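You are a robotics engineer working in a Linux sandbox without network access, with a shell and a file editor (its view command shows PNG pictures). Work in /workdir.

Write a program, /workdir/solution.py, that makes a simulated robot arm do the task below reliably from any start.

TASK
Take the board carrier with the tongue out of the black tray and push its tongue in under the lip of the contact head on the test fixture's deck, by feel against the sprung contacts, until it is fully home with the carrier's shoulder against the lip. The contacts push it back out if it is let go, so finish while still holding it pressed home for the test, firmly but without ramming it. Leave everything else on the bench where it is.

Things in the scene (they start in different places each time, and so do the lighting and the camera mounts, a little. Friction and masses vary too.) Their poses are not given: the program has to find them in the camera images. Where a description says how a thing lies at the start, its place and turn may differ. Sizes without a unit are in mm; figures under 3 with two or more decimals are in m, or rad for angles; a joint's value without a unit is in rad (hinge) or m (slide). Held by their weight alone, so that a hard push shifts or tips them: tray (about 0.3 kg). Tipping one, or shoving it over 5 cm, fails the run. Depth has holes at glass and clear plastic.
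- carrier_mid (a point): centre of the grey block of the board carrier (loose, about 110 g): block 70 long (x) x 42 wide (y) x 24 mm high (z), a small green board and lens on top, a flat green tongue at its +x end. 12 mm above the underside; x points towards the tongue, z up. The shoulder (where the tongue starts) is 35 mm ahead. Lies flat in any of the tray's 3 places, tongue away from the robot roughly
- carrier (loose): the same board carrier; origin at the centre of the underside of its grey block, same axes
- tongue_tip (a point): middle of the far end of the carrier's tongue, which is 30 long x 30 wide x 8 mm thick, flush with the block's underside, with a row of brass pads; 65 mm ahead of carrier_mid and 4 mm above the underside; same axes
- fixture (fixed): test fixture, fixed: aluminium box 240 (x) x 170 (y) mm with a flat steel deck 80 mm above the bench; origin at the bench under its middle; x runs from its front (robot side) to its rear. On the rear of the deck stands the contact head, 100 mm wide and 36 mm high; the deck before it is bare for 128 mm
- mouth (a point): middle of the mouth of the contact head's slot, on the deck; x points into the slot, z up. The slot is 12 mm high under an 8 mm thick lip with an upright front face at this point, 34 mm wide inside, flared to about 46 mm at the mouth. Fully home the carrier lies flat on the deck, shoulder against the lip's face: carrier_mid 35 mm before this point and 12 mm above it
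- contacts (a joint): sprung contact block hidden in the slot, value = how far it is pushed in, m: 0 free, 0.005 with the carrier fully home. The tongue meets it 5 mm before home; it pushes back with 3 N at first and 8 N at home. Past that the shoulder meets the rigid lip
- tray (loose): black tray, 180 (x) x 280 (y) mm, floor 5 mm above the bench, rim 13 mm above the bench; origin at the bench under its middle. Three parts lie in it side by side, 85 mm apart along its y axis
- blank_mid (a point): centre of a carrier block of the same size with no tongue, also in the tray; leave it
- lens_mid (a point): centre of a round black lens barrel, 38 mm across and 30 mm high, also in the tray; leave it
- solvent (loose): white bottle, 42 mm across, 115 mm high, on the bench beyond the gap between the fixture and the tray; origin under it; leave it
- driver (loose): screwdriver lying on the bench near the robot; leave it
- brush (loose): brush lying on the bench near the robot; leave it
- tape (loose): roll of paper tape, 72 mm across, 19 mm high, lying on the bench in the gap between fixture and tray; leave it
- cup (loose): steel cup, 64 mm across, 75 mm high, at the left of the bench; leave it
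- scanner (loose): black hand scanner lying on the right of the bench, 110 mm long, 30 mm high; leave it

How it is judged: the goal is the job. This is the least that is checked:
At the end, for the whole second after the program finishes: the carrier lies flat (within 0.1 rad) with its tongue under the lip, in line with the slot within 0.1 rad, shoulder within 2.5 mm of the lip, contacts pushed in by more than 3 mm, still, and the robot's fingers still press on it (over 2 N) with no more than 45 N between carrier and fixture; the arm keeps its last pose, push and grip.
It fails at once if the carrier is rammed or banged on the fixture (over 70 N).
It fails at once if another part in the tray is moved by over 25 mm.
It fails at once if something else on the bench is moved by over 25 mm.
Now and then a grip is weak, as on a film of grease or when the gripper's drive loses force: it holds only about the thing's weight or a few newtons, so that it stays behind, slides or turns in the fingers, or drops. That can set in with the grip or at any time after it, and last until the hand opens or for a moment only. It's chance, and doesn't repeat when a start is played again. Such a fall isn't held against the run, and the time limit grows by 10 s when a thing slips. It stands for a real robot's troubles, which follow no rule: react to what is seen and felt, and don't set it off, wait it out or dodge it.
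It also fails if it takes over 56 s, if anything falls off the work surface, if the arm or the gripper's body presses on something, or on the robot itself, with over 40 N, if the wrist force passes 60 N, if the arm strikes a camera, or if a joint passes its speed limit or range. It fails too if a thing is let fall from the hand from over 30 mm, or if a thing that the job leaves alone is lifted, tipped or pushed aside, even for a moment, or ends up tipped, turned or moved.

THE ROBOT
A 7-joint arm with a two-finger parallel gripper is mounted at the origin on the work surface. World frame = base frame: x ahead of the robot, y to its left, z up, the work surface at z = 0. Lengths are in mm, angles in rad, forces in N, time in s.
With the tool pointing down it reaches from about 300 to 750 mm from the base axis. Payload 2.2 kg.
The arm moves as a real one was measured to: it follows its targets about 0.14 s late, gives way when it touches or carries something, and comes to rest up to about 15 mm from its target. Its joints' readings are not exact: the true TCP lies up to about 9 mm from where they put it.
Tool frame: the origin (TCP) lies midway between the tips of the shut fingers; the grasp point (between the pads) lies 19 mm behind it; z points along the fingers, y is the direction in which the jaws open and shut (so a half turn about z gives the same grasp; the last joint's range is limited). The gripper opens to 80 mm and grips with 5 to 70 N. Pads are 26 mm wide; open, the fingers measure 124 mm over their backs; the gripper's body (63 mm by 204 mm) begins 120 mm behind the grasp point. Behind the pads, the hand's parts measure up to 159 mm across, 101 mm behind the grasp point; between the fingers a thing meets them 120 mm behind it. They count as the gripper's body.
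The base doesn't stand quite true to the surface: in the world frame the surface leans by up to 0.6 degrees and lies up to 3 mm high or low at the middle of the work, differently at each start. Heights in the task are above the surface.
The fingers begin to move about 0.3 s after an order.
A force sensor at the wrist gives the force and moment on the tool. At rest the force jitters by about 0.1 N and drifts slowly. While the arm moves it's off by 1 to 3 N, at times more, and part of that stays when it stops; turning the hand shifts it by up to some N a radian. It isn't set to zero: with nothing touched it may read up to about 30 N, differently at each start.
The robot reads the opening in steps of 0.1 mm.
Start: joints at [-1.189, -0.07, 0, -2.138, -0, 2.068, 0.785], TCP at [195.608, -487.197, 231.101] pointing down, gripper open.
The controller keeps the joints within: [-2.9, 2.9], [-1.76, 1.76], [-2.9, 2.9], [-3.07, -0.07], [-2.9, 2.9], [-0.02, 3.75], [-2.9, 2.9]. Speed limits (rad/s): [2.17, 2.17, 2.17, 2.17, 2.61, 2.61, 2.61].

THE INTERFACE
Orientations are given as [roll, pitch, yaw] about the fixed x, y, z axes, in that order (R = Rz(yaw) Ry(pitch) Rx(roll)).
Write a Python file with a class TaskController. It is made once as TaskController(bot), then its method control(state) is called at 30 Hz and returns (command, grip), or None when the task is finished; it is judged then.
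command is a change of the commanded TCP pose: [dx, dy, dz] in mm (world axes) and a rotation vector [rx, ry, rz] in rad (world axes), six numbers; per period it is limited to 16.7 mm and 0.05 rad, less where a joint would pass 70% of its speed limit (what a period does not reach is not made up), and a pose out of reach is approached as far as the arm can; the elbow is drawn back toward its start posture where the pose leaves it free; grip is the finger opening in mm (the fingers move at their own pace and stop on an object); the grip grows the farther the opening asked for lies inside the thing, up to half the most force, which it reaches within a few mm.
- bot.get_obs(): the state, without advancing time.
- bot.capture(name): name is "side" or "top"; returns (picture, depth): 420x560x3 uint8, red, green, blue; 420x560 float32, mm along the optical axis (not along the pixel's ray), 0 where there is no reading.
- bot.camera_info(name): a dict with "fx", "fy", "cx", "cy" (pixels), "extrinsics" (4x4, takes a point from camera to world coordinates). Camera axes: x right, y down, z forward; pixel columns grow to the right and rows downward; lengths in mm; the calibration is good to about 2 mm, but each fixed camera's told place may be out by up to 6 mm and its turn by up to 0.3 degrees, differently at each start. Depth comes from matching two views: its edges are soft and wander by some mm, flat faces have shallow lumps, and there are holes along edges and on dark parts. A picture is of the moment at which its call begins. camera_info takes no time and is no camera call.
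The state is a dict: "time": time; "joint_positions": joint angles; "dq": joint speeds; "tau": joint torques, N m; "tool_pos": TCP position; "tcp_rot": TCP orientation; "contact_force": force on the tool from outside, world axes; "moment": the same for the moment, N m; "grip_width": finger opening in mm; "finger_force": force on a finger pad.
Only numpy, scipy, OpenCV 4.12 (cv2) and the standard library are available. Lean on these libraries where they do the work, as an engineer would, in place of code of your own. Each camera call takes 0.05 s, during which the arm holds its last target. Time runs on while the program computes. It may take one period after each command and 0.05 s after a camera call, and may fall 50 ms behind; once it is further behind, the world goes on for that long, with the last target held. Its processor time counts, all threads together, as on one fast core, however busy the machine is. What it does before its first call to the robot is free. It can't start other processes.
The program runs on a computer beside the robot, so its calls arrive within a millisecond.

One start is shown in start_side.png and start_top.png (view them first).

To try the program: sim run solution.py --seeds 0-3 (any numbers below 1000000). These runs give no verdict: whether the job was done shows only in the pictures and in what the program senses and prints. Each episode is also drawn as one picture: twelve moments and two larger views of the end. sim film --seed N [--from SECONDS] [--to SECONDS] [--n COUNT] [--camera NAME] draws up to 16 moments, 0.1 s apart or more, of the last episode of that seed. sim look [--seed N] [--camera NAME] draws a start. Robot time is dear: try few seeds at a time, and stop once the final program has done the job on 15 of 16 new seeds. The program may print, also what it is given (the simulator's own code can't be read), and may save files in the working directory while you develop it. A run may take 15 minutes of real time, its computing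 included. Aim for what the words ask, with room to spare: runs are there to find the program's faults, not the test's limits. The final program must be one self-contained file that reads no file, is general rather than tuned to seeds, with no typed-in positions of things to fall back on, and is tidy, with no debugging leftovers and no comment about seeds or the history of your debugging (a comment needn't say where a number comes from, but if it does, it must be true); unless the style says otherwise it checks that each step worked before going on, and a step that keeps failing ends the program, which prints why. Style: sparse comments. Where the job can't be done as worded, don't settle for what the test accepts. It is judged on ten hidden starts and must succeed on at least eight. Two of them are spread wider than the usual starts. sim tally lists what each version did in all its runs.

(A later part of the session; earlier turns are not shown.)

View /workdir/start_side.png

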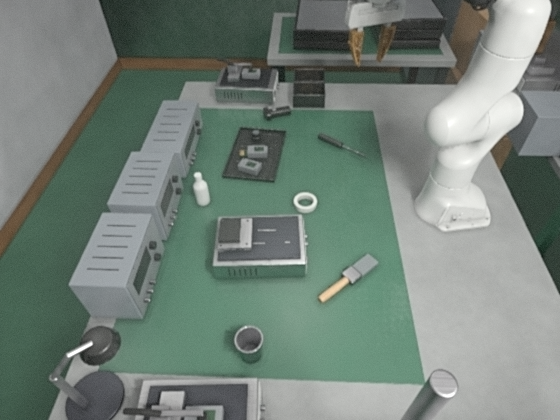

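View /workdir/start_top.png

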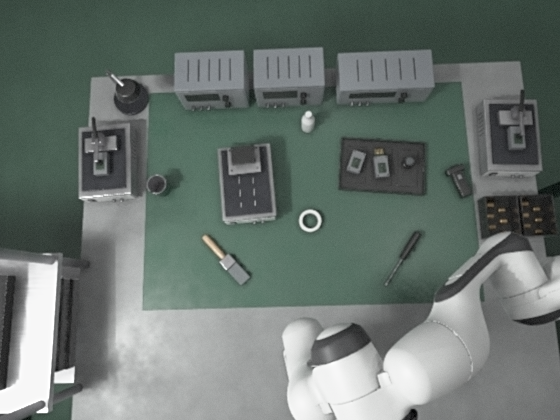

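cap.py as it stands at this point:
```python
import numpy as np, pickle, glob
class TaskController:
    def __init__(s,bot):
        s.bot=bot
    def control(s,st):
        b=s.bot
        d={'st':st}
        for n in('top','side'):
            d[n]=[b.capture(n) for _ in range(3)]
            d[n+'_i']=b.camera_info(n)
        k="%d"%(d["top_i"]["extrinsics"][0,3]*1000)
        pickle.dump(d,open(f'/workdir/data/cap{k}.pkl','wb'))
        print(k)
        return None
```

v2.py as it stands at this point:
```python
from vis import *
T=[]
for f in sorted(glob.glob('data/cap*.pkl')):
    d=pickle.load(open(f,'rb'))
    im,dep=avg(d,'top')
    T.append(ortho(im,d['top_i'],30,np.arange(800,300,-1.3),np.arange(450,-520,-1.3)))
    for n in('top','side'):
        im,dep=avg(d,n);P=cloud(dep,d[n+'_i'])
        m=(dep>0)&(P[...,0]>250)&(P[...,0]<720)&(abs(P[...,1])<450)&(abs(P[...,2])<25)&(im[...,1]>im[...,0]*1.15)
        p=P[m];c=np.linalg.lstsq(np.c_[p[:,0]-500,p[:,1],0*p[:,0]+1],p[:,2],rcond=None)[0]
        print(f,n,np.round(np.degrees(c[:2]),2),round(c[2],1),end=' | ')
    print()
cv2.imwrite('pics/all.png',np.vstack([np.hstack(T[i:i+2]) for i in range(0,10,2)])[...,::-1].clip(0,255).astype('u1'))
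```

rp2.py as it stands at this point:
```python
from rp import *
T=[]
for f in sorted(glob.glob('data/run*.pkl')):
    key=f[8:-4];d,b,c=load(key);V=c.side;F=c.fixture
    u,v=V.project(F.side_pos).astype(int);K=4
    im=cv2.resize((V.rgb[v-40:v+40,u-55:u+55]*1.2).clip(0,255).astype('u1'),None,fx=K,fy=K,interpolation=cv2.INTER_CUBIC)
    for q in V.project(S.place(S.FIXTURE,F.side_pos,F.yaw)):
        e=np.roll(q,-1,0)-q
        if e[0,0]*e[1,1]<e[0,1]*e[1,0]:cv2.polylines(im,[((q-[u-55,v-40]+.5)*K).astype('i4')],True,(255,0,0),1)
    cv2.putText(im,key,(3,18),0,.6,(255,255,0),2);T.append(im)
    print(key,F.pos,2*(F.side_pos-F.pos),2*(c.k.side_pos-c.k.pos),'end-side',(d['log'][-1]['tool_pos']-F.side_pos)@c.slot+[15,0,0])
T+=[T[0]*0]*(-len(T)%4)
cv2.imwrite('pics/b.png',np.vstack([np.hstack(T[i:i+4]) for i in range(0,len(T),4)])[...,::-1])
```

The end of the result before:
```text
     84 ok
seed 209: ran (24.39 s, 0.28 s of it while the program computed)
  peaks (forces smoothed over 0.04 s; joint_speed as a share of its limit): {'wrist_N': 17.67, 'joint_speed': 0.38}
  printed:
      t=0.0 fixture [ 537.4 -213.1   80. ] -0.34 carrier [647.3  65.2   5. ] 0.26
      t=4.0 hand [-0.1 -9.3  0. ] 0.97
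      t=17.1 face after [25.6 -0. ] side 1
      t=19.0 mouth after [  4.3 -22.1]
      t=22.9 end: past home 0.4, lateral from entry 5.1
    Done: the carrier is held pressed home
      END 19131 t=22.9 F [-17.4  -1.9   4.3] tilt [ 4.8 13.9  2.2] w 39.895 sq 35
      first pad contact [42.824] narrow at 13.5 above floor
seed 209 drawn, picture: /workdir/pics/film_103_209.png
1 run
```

```bash
cd /workdir && mkdir -p seen && ls data/cap* > seen/list && sim run cap.py --seeds 300-331 | grep -A3 '^seed' | grep -E '^seed|^    [0-9]' | paste - - | awk '{print $2,$NF}' | tr '\n' ' '; cat > d4.py <<'E'
import pickle,glob,numpy as np,cv2,solution as S
np.set_printoptions(precision=0,suppress=True,linewidth=200)
class Bot:
    def __init__(s,d):s.d=d;s.k=0
    def get_obs(s):return s.d['st']
    def capture(s,n):s.k+=1;return s.d[n][s.k%len(s.d[n])]
    def camera_info(s,n):return s.d[n+'_i']
ofp=S.View.fit_pose;calls=[]
def fp(s,faces,*a,**k):
    r=ofp(s,faces,*a,**k);calls.append((s,faces is S.CARRIER,r));return r
S.View.fit_pose=fp
old=set(open('seen/list').read().split());T=[]
for f in sorted(glob.glob('data/cap*.pkl')):
    if f in old:continue
    c=S.TaskController(Bot(pickle.load(open(f,'rb'))));calls.clear();k=None
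    try:k=c.survey();ok='ok'
    except Exception as e:ok=str(e)
    V=c.top;K=1.1
    print(f[-10:-4],ok,'fix',['%.2f'%r[1] for W,q,r in calls if not q],'car',['%.2f'%r[1] for W,q,r in calls if q],c.fixture.pos[:2],'%.2f'%c.fixture.yaw,*( (k.pos,'%.2f'%k.yaw,(k.side_pos-k.pos)[:2]-(c.fixture.side_pos-c.fixture.pos)[:2],np.round(S.finger_places(V,k))) if k else ()))
    im=cv2.resize(V.rgb[80:270,120:480].clip(0,255).astype('u1'),None,fx=K,fy=K,interpolation=cv2.INTER_CUBIC)
    for M,o in((S.plate(-120,120,-85,85,0),c.fixture),(S.plate(-40,70,-26,26,20),k)):
        if o is None:continue
        q=V.project(S.place(M,2*o.pos-o.side_pos,o.yaw));cv2.polylines(im,[((q-[120,80]+.5)*K).astype('i4')],True,(255,0,0),1)
    cv2.putText(im,f[-10:-4],(3,200),0,.5,(255,255,0),1);T.append(im)
T+=[T[0]*0]*(-len(T)%4)
cv2.imwrite('pics/b.png',np.vstack([np.hstack(T[i:i+4]) for i in range(0,len(T),4)])[...,::-1])
E
echo; python3 d4.py
```

View /workdir/pics/b.png

```text
300: 205639 301: 198756 302: 190279 303: 212036 304: 188181 305: 214990 306: 223800 307: 203604 308: 202294 309: 197632 310: 197308 311: 212882 312: 204246 313: 193490 314: 215550 315: 220481 316: 183894 317: 219151 318: 211478 319: 209872 320: 228105 321: 197077 322: 224869 323: 204749 324: 206176 325: 184863 326: 192887 327: 221660 328: 215564 329: 205543 330: 197409 331: 194975 
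183894 ok fix ['0.85', '0.84'] car ['0.95', '0.92'] [594. 194.] 0.01 [ 552. -307.    5.] -0.38 [ 2. -1.] [33. 33.]
184863 ok fix ['0.88', '0.83'] car ['0.87', '0.80'] [559. 220.] 0.10 [ 447. -261.    5.] 0.18 [-0. -0.] [33. 33.]
188181 ok fix ['0.89', '0.76'] car ['0.91', '0.94'] [566. 264.] 0.09 [544. -43.   5.] -0.85 [-0. -2.] [33. 33.]
190279 ok fix ['0.88', '0.73'] car ['0.96', '0.93'] [ 544. -247.] 0.04 [582. 335.   5.] -0.05 [ 1. -3.] [33. 33.]
192887 ok fix ['0.90', '0.85'] car ['0.93', '0.93'] [ 554. -187.] 0.22 [532. 354.   5.] -0.32 [-1. -1.] [33. 33.]
193490 ok fix ['0.92', '0.82'] car ['0.96', '0.94'] [573. 233.] -0.07 [ 467. -238.    5.] 0.19 [ 1. -0.] [33. 27.]
194975 ok fix ['0.87', '0.79'] car ['0.92', '0.93'] [ 585. -237.] -0.14 [496. 204.   5.] 0.64 [-2.  1.] [33. 33.]
197077 ok fix ['0.87', '0.79'] car ['0.96', '0.92'] [ 562. -195.] 0.15 [467. 358.   5.] 0.09 [-1. -3.] [33. 33.]
197308 ok fix ['0.94', '0.86'] car ['0.97', '0.93'] [565. 269.] 0.13 [ 557. -152.    5.] 0.96 [-0.  0.] [33. 32.]
197409 ok fix ['0.91', '0.77'] car ['0.88', '0.94'] [599. 263.] -0.16 [ 598. -167.    5.] -0.23 [-2. -2.] [33. 33.]
197632 ok fix ['0.92', '0.89'] car ['0.97', '0.85'] [551. 195.] 0.08 [ 454. -317.    5.] -0.07 [-1.  2.] [33. 33.]
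198756 ok fix ['0.92', '0.77'] car ['0.91', '0.90'] [ 592. -210.] 0.31 [542. 102.   5.] -0.07 [-0. -1.] [33. 32.]
202294 ok fix ['0.88', '0.76'] car ['0.91', '0.94'] [ 542. -264.] -0.00 [429. 259.   5.] 0.15 [-0.  4.] [33. 33.]
203604 ok fix ['0.91', '0.84'] car ['0.87', '0.88'] [575. 249.] 0.28 [ 565. -327.    5.] -0.10 [ 0. -1.] [33. 33.]
204246 ok fix ['0.96', '0.89'] car ['0.95', '0.93'] [564. 218.] -0.34 [557. -95.   5.] 0.14 [-0. -0.] [33. 33.]
204749 ok fix ['0.90', '0.79'] car ['0.92', '0.76'] [ 540. -211.] 0.18 [573. 171.   5.] 0.19 [-1. -2.] [33. 33.]
205543 ok fix ['0.93', '0.83'] car ['0.94', '0.95'] [ 560. -217.] 0.34 [620. 181.   5.] 0.23 [-1.  4.] [33. 32.]
205639 ok fix ['0.93', '0.85'] car ['0.96', '0.95'] [ 578. -202.] -0.17 [482. 339.   5.] -0.05 [-0.  2.] [33. 31.]
206176 ok fix ['0.87', '0.83'] car ['0.90', '0.90'] [ 567. -198.] -0.13 [483. 280.   5.] 0.67 [-1. -2.] [30. 33.]
209872 ok fix ['0.95', '0.84'] car ['0.95', '0.92'] [ 549. -236.] -0.15 [555. 184.   5.] 0.28 [-1. -1.] [33. 30.]
211478 ok fix ['0.92', '0.91'] car ['0.95', '0.90'] [594. 254.] -0.28 [ 442. -271.    5.] -0.20 [ 1. -3.] [33. 33.]
212036 ok fix ['0.90', '0.83'] car ['0.92', '0.92'] [ 587. -264.] -0.16 [521. 183.   5.] 0.20 [-0.  1.] [33. 27.]
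212882 ok fix ['0.88', '0.79'] car ['0.83', '0.82'] [540. 236.] 0.14 [ 580. -169.    5.] -0.72 [-0. -2.] [33. 33.]
214990 ok fix ['0.92', '0.79'] car ['0.94', '0.93'] [ 532. -218.] 0.04 [551. 315.   5.] -0.29 [-1. -0.] [33. 33.]
215550 ok fix ['0.89', '0.83'] car ['0.92', '0.95'] [ 539. -251.] 0.05 [504. 259.   5.] -0.04 [0. 3.] [33. 33.]
215564 ok fix ['0.93', '0.85'] car ['0.92', '0.87'] [592. 225.] 0.12 [ 524. -181.    5.] 0.26 [-0.  0.] [33. 32.]
219151 ok fix ['0.90', '0.79'] car ['0.94', '0.95'] [ 537. -249.] 0.21 [566. 283.   5.] -0.20 [-1.  5.] [30. 33.]
220481 ok fix ['0.93', '0.78'] car ['0.92', '0.89'] [581. 259.] 0.17 [469. -47.   5.] 0.50 [-0. -1.] [33. 33.]
221660 ok fix ['0.88', '0.85'] car ['0.89', '0.91'] [567. 207.] -0.25 [ 496. -159.    5.] 0.56 [ 1. -0.] [33. 29.]
223800 ok fix ['0.90', '0.83'] car ['0.94', '0.95'] [ 597. -205.] 0.25 [521. 239.   5.] -0.49 [-2.  5.] [33. 33.]
224869 ok fix ['0.94', '0.83'] car ['0.96', '0.94'] [ 567. -254.] -0.17 [580. 134.   5.] 0.09 [-0.  0.] [31. 33.]
228105 ok fix ['0.91', '0.79'] car ['0.91', '0.93'] [ 553. -253.] 0.10 [592. 133.   5.] -0.24 [ 0. -2.] [30. 33.]
```

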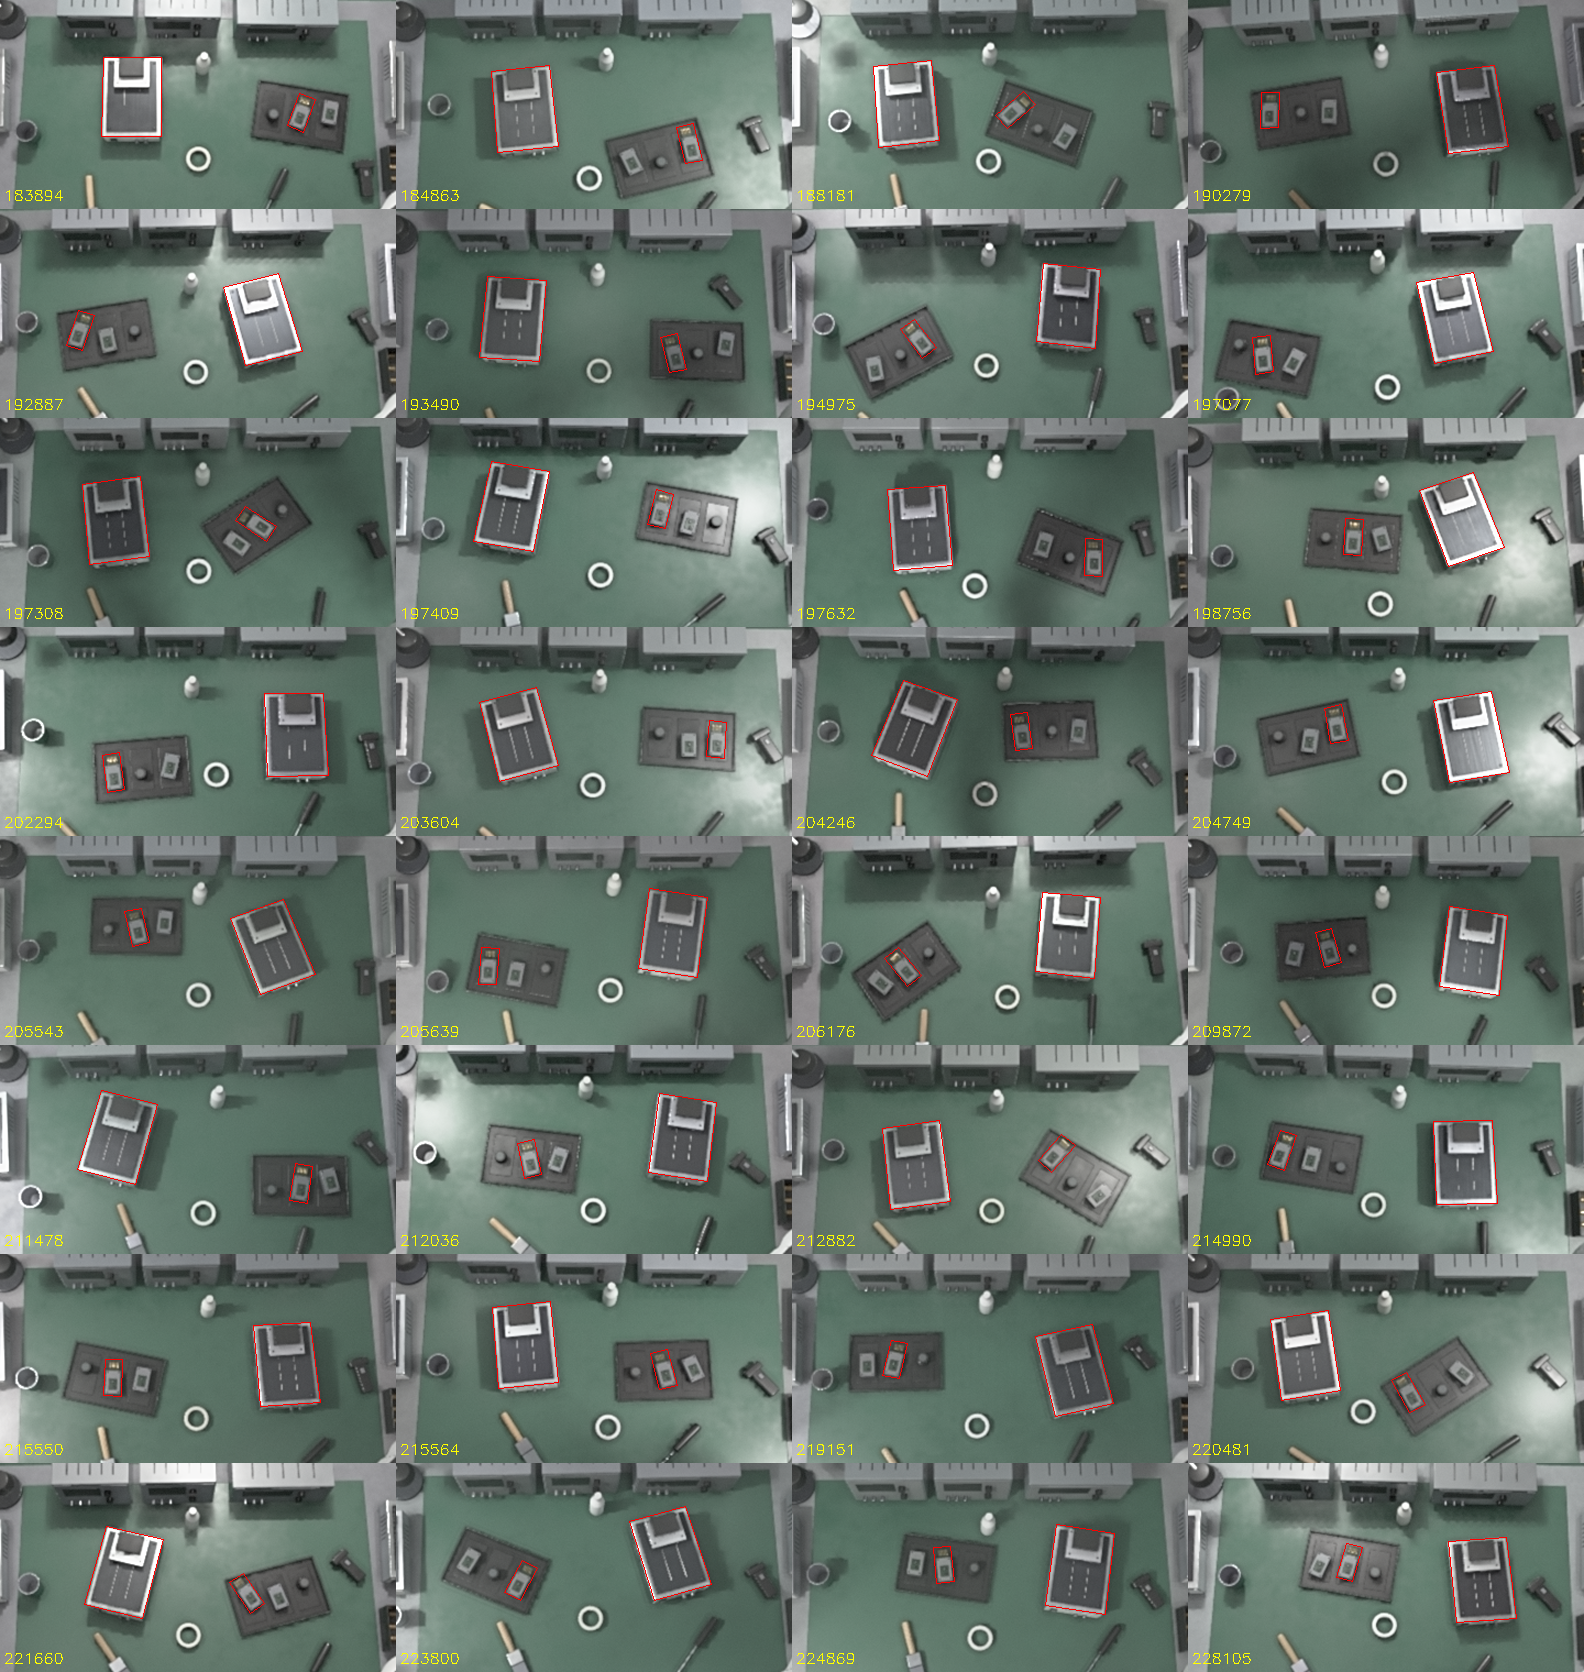

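```bash
cd /workdir && awk 'length>110' solution.py; sim run solution.py --seeds 400-403 2>&1 | grep -v printed:
```

```text
seed 400: ran (24.96 s, 0.36 s of it while the program computed)
  peaks (forces smoothed over 0.04 s; joint_speed as a share of its limit): {'wrist_N': 17.55, 'joint_speed': 0.43}
    Done: the carrier is held pressed home
seed 401: ran (32.11 s, 0.51 s of it while the program computed)
  peaks (forces smoothed over 0.04 s; joint_speed as a share of its limit): {'wrist_N': 17.97, 'joint_speed': 0.35}
    The grip has lost force; putting the carrier back to grip again
    The grip has lost force; putting the carrier back to grip again
    Done: the carrier is held pressed home
seed 402: ran (25.77 s, 0.44 s of it while the program computed)
  peaks (forces smoothed over 0.04 s; joint_speed as a share of its limit): {'wrist_N': 17.87, 'joint_speed': 0.44}
    Done: the carrier is held pressed home
seed 403: ran (25.05 s, 0.55 s of it while the program computed)
  peaks (forces smoothed over 0.04 s; joint_speed as a share of its limit): {'wrist_N': 17.02, 'joint_speed': 0.33}
    Done: the carrier is held pressed home
seed 400 drawn, picture: /workdir/pics/film_139_400.png
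seed 401 drawn, picture: /workdir/pics/film_139_401.png
seed 402 drawn, picture: /workdir/pics/film_139_402.png
seed 403 drawn, picture: /workdir/pics/film_139_403.png
4 run
```

View /workdir/pics/film_139_401.png

```bash
cd /workdir && sim run solution.py --seeds 404-407 2>&1 | grep -v printed:
```

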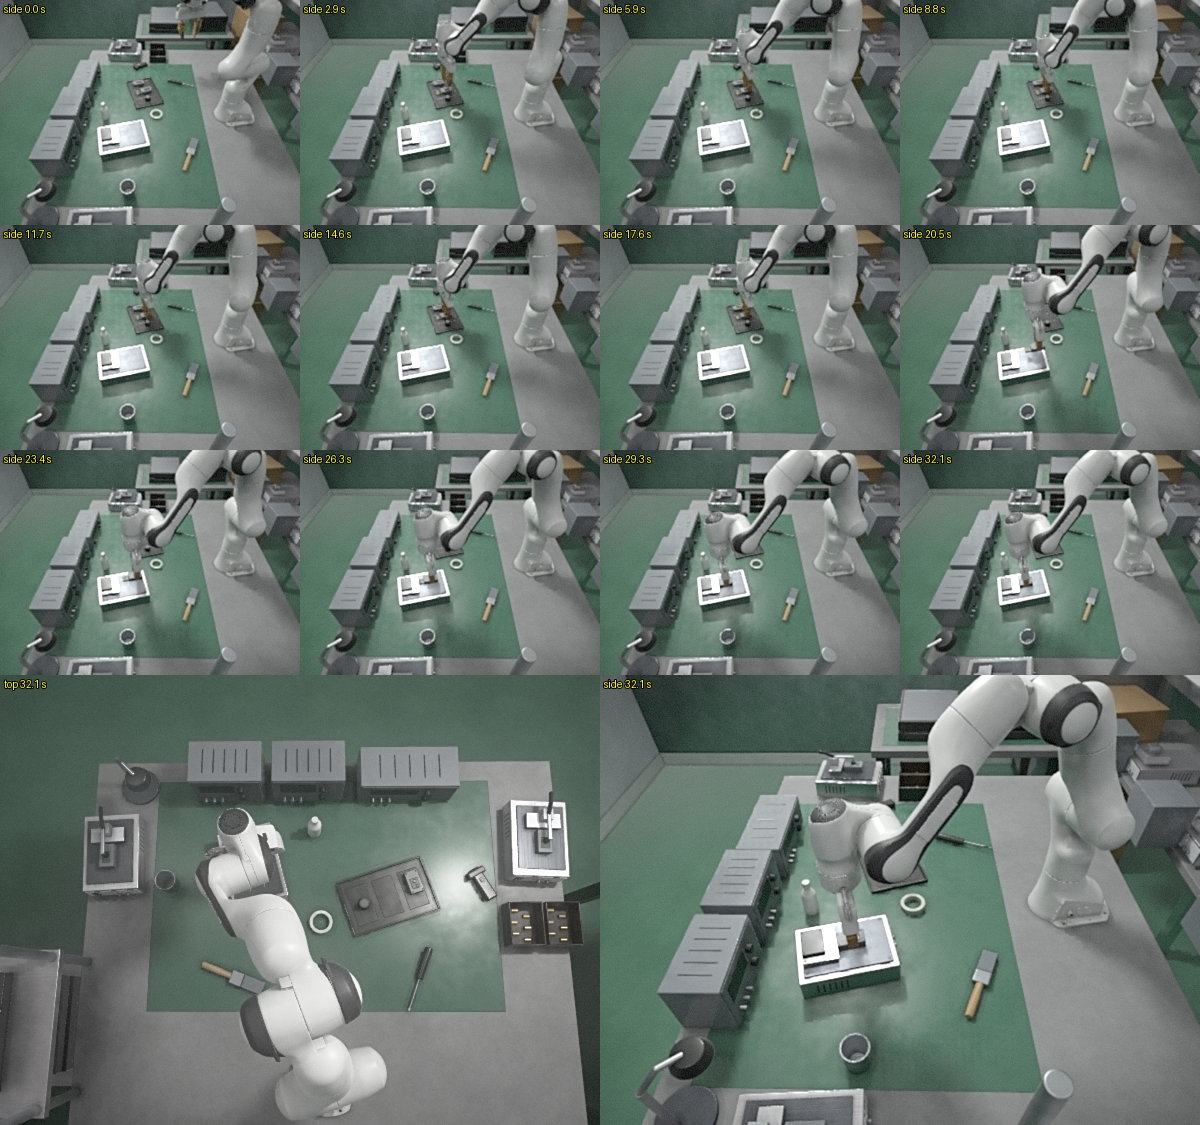

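```text
seed 404: ran (24.75 s, 0.68 s of it while the program computed)
  peaks (forces smoothed over 0.04 s; joint_speed as a share of its limit): {'wrist_N': 17.72, 'joint_speed': 0.37}
    Done: the carrier is held pressed home
seed 405: ran (24.47 s, 0.47 s of it while the program computed)
  peaks (forces smoothed over 0.04 s; joint_speed as a share of its limit): {'wrist_N': 17.11, 'joint_speed': 0.3}
    Done: the carrier is held pressed home
seed 406: ran (24.82 s, 0.58 s of it while the program computed)
  peaks (forces smoothed over 0.04 s; joint_speed as a share of its limit): {'wrist_N': 17.59, 'joint_speed': 0.35}
    Done: the carrier is held pressed home
seed 407: ran (24.82 s, 0.85 s of it while the program computed)
  peaks (forces smoothed over 0.04 s; joint_speed as a share of its limit): {'wrist_N': 17.47, 'joint_speed': 0.35}
    Done: the carrier is held pressed home
seed 404 drawn, picture: /workdir/pics/film_143_404.png
seed 405 drawn, picture: /workdir/pics/film_143_405.png
seed 406 drawn, picture: /workdir/pics/film_143_406.png
seed 407 drawn, picture: /workdir/pics/film_143_407.png
4 run
```

```bash
cd /workdir && sim run solution.py --seeds 408-411 2>&1 | grep -v printed:
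```

```text
seed 408: ran (25.4 s, 1.07 s of it while the program computed)
  peaks (forces smoothed over 0.04 s; joint_speed as a share of its limit): {'wrist_N': 17.28, 'joint_speed': 0.34}
    Done: the carrier is held pressed home
seed 409: ran (25.08 s, 0.92 s of it while the program computed)
  peaks (forces smoothed over 0.04 s; joint_speed as a share of its limit): {'wrist_N': 18.47, 'joint_speed': 0.38}
    Done: the carrier is held pressed home
seed 410: ran (28.2 s, 1.07 s of it while the program computed)
  peaks (forces smoothed over 0.04 s; joint_speed as a share of its limit): {'wrist_N': 17.44, 'joint_speed': 0.3}
    The grip has lost force; putting the carrier back to grip again
    Done: the carrier is held pressed home
seed 411: ran (25.6 s, 0.8 s of it while the program computed)
  peaks (forces smoothed over 0.04 s; joint_speed as a share of its limit): {'wrist_N': 16.89, 'joint_speed': 0.4}
    Done: the carrier is held pressed home
seed 408 drawn, picture: /workdir/pics/film_147_408.png
seed 409 drawn, picture: /workdir/pics/film_147_409.png
seed 410 drawn, picture: /workdir/pics/film_147_410.png
seed 411 drawn, picture: /workdir/pics/film_147_411.png
4 run
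```

```bash
cd /workdir && sim run solution.py --seeds 412-415 2>&1 | grep -v printed:
```

```text
seed 412: ran (25.6 s, 0.87 s of it while the program computed)
  peaks (forces smoothed over 0.04 s; joint_speed as a share of its limit): {'wrist_N': 17.45, 'joint_speed': 0.3}
    Done: the carrier is held pressed home
seed 413: ran (24.98 s, 0.92 s of it while the program computed)
  peaks (forces smoothed over 0.04 s; joint_speed as a share of its limit): {'wrist_N': 16.81, 'joint_speed': 0.26}
    Done: the carrier is held pressed home
seed 414: ran (24.0 s, 0.67 s of it while the program computed)
  peaks (forces smoothed over 0.04 s; joint_speed as a share of its limit): {'wrist_N': 17.51, 'joint_speed': 0.35}
    Done: the carrier is held pressed home
seed 415: ran (25.32 s, 0.89 s of it while the program computed)
  peaks (forces smoothed over 0.04 s; joint_speed as a share of its limit): {'wrist_N': 17.48, 'joint_speed': 0.34}
    Done: the carrier is held pressed home
seed 412 drawn, picture: /workdir/pics/film_151_412.png
seed 413 drawn, picture: /workdir/pics/film_151_413.png
seed 414 drawn, picture: /workdir/pics/film_151_414.png
seed 415 drawn, picture: /workdir/pics/film_151_415.png
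4 run
```

```bash
cd /workdir && python3 - <<'E'
import cv2,glob,numpy as np
T=[];U=[]
for s in range(400,416):
    im=cv2.imread(glob.glob(f'pics/film_*_{s}.png')[-1])
    a=cv2.resize(im[790:1030,760:1020],None,fx=1.6,fy=1.6,interpolation=cv2.INTER_CUBIC);cv2.putText(a,str(s),(4,22),0,.7,(0,255,255),2);T.append(a)
    a=im[790:1020,120:520].copy();cv2.putText(a,str(s),(4,22),0,.7,(0,255,255),2);U.append(a)
for n,L in(('a',T),('b',U)):cv2.imwrite(f'pics/{n}.png',np.vstack([np.hstack(L[i:i+4]) for i in range(0,16,4)]))
E
sim tally | tail -12; python3 -m pyflakes solution.py 2>&1 | head -3; grep -nE "seed|open\(|pickle" solution.py
```

View /workdir/pics/a.png

View /workdir/pics/b.png

```text
version 6, dev.py: 4 runs, on seeds 8,11-13; peak wrist force 24 N, highest fall 0 mm, largest shift of a thing to be left alone 3 mm
version 7, dev.py: 6 runs, on seeds 0-5; peak wrist force 18 N, highest fall 77 mm, largest shift of a thing to be left alone 4 mm
version 8, cap.py: 57 runs, on seeds 100-123,209,300-331; peak wrist force 0 N, highest fall 0 mm, largest shift of a thing to be left alone 0 mm
version 9, dev.py: 8 runs, on seeds 100-107; peak wrist force 18 N, highest fall 0 mm, largest shift of a thing to be left alone 2 mm
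version 10, dev.py: 2 runs, on seeds 108-109; peak wrist force 18 N, highest fall 0 mm, largest shift of a thing to be left alone 1 mm
version 11, dev.py: 6 runs, on seeds 110-115; peak wrist force 61 N, highest fall 0 mm, largest shift of a thing to be left alone 365 mm
version 12, dev.py: 4 runs, on seeds 109-110,116-117; peak wrist force 18 N, highest fall 0 mm, largest shift of a thing to be left alone 1 mm
version 13, dev.py: 4 runs, on seeds 118-121; peak wrist force 18 N, highest fall 0 mm, largest shift of a thing to be left alone 1 mm
version 14, dev.py: 4 runs, on seeds 119-120,122-123; peak wrist force 18 N, highest fall 0 mm, largest shift of a thing to be left alone 1 mm
version 15, solution.py: 12 runs, on seeds 200-211; peak wrist force 18 N, highest fall 0 mm, largest shift of a thing to be left alone 1 mm
version 16, dev.py: 1 runs, on seeds 209; peak wrist force 18 N, highest fall 0 mm, largest shift of a thing to be left alone 0 mm
version 17, solution.py as it stands: 16 runs, on seeds 400-415; peak wrist force 18 N, highest fall 0 mm, largest shift of a thing to be left alone 2 mm
```

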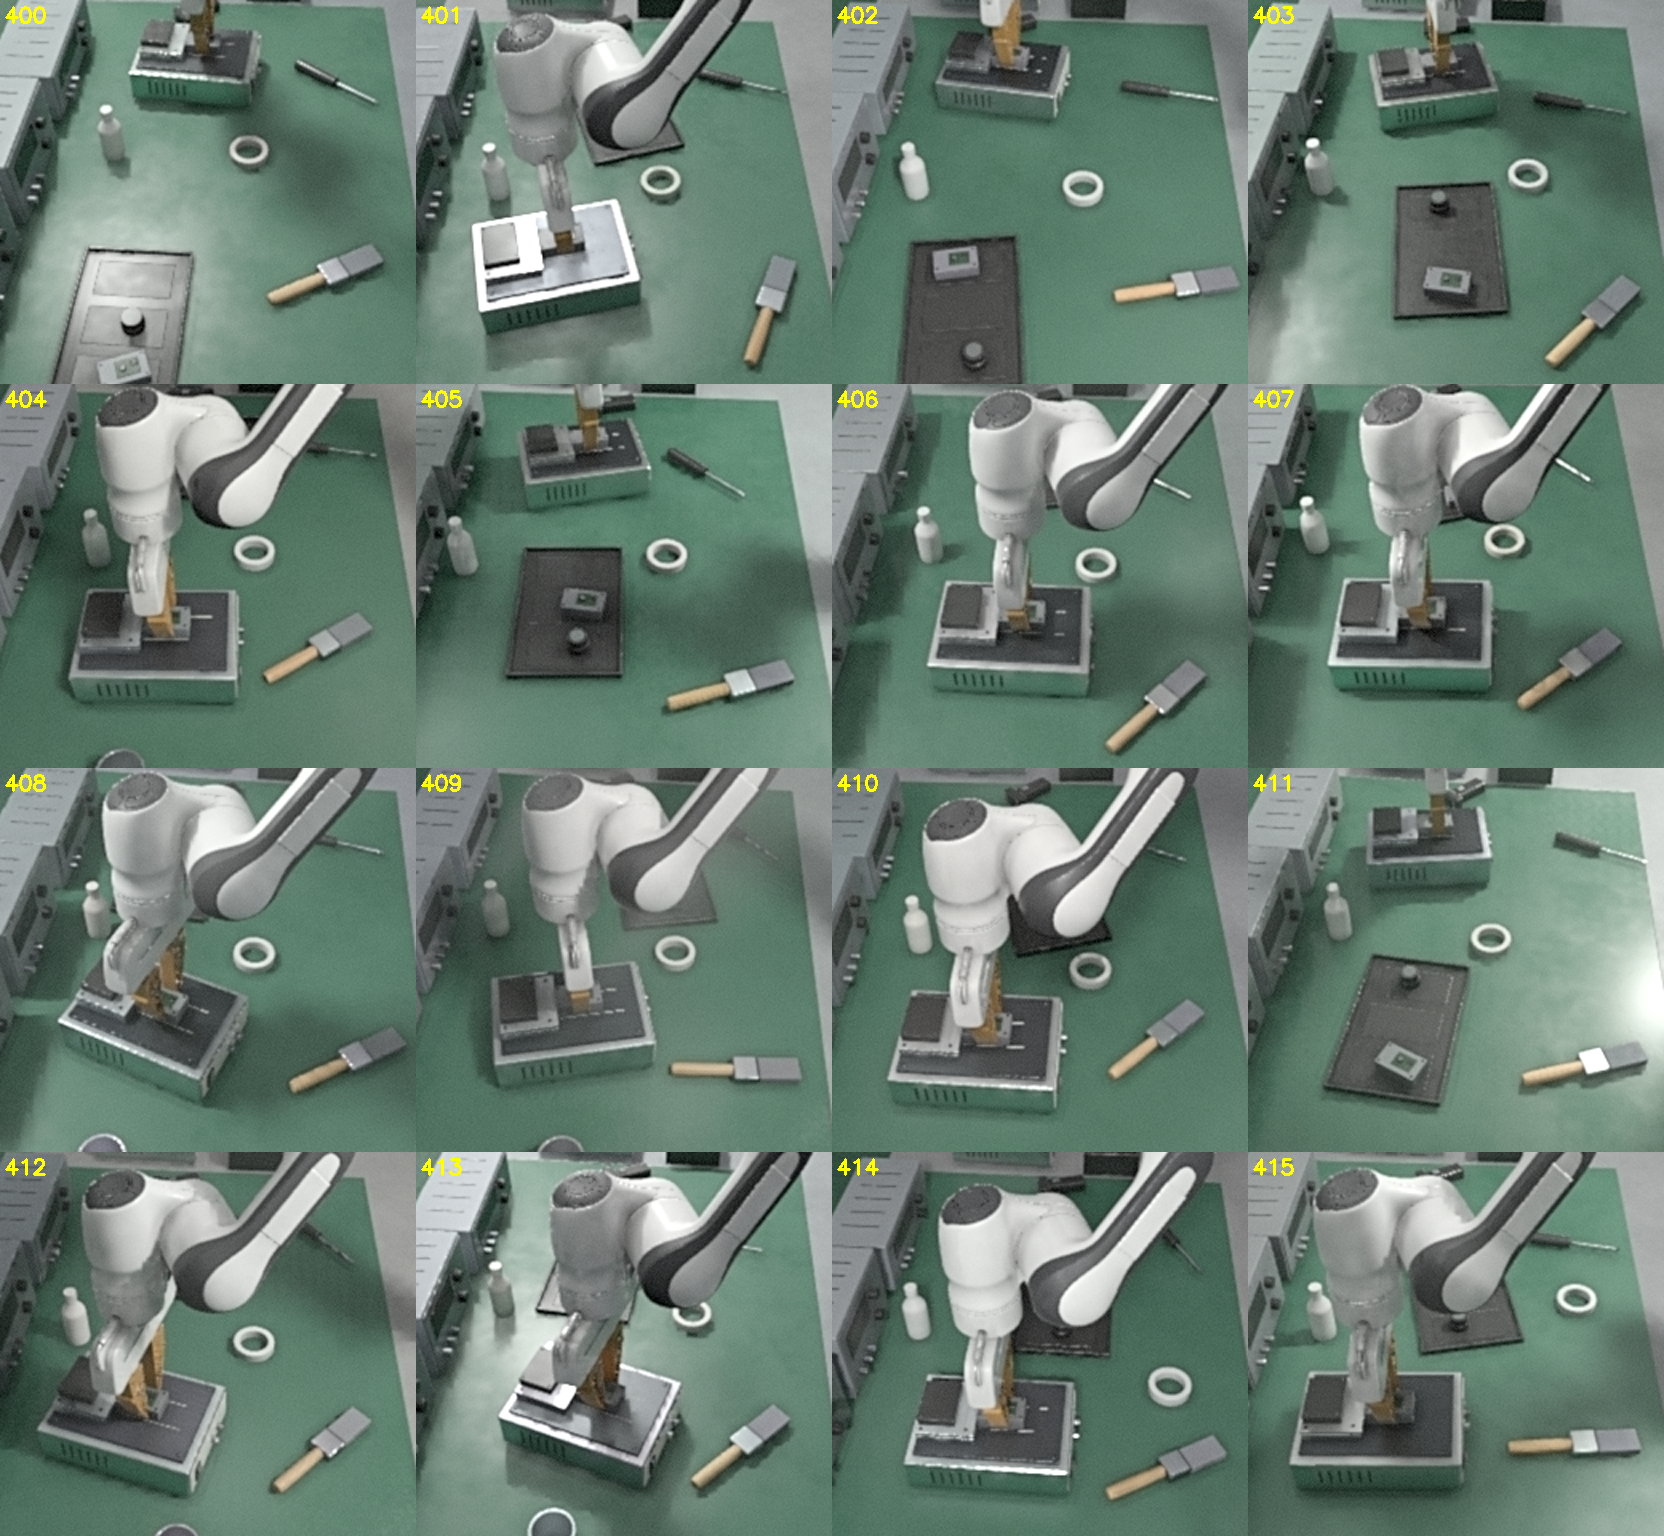

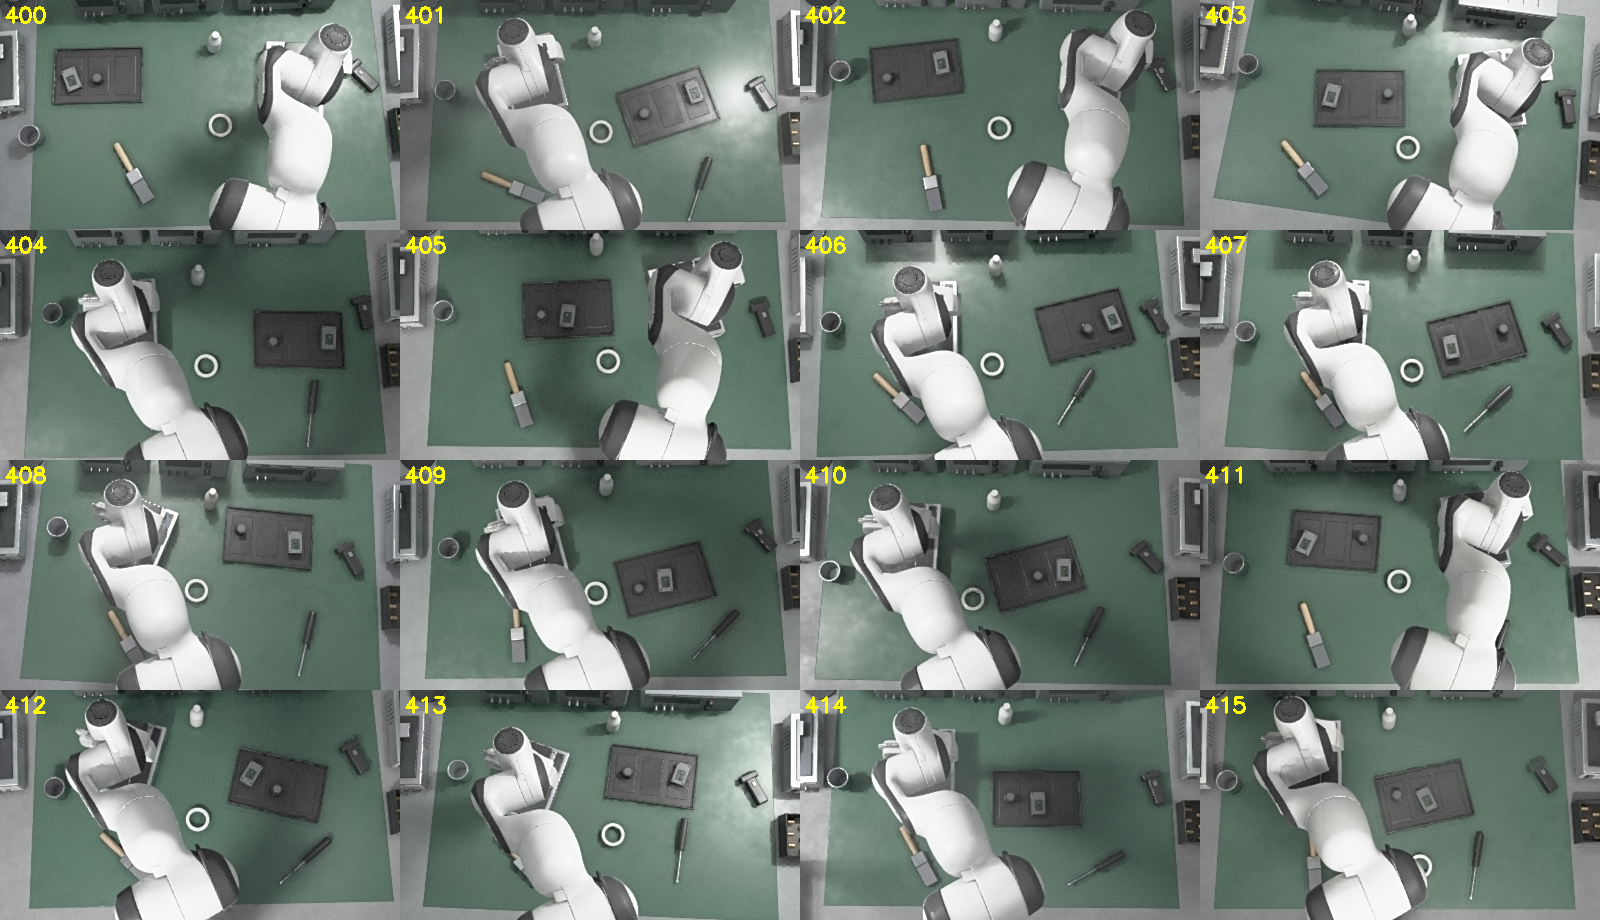

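```bash
cd /workdir && sim tally; cat inj.txt | head -30
```

```text
versions 1-5: 27 runs
version 6, dev.py: 4 runs, on seeds 8,11-13; peak wrist force 24 N, highest fall 0 mm, largest shift of a thing to be left alone 3 mm
version 7, dev.py: 6 runs, on seeds 0-5; peak wrist force 18 N, highest fall 77 mm, largest shift of a thing to be left alone 4 mm
version 8, cap.py: 57 runs, on seeds 100-123,209,300-331; peak wrist force 0 N, highest fall 0 mm, largest shift of a thing to be left alone 0 mm
version 9, dev.py: 8 runs, on seeds 100-107; peak wrist force 18 N, highest fall 0 mm, largest shift of a thing to be left alone 2 mm
version 10, dev.py: 2 runs, on seeds 108-109; peak wrist force 18 N, highest fall 0 mm, largest shift of a thing to be left alone 1 mm
version 11, dev.py: 6 runs, on seeds 110-115; peak wrist force 61 N, highest fall 0 mm, largest shift of a thing to be left alone 365 mm
version 12, dev.py: 4 runs, on seeds 109-110,116-117; peak wrist force 18 N, highest fall 0 mm, largest shift of a thing to be left alone 1 mm
version 13, dev.py: 4 runs, on seeds 118-121; peak wrist force 18 N, highest fall 0 mm, largest shift of a thing to be left alone 1 mm
version 14, dev.py: 4 runs, on seeds 119-120,122-123; peak wrist force 18 N, highest fall 0 mm, largest shift of a thing to be left alone 1 mm
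version 15, solution.py: 12 runs, on seeds 200-211; peak wrist force 18 N, highest fall 0 mm, largest shift of a thing to be left alone 1 mm
version 16, dev.py: 1 runs, on seeds 209; peak wrist force 18 N, highest fall 0 mm, largest shift of a thing to be left alone 0 mm
version 17, solution.py as it stands: 16 runs, on seeds 400-415; peak wrist force 18 N, highest fall 0 mm, largest shift of a thing to be left alone 2 mm

_T2=TaskController
class TaskController(_T2):
    """fault injection: mode chosen from the camera mount"""
    def control(s,st):
        if not hasattr(s,'mode'):
            s.mode=MODES[int(s.bot.camera_info('top')['extrinsics'][0,3]*100)];s.t0=None;s.over=False;print('  inject',s.mode)
        tag,delay,kind=s.mode;t=st['time']
        if s.t0 is None and tag in s.tag():s.t0=t+delay
        on=s.t0 is not None and t>s.t0 and not s.over
        if on and s.arm.jaws>50:s.over=True;on=False
        if on and kind=='drop' and t>s.t0+.35:s.over=True;on=False
        if s.t0 is not None and s.t0<t<s.t0+1.0 and kind=='drop' or on and kind!='drop':
            st=dict(st,finger_force=35.,grip_width=s.grip_opening if st['grip_width']>36 else st['grip_width'])
        r=super().control(st)
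        if r is not None and on:return r[0],(50 if kind=='drop' else kind)
        return r
MODES={19859:('carry',2.0,'drop'),19291:('carry',.5,'drop'),18969:('find_face',.3,41.85),19080:('push_home',1.0,41.8),19048:('carry',3.4,'drop'),19106:('find_mouth',1.0,41.8)}
```

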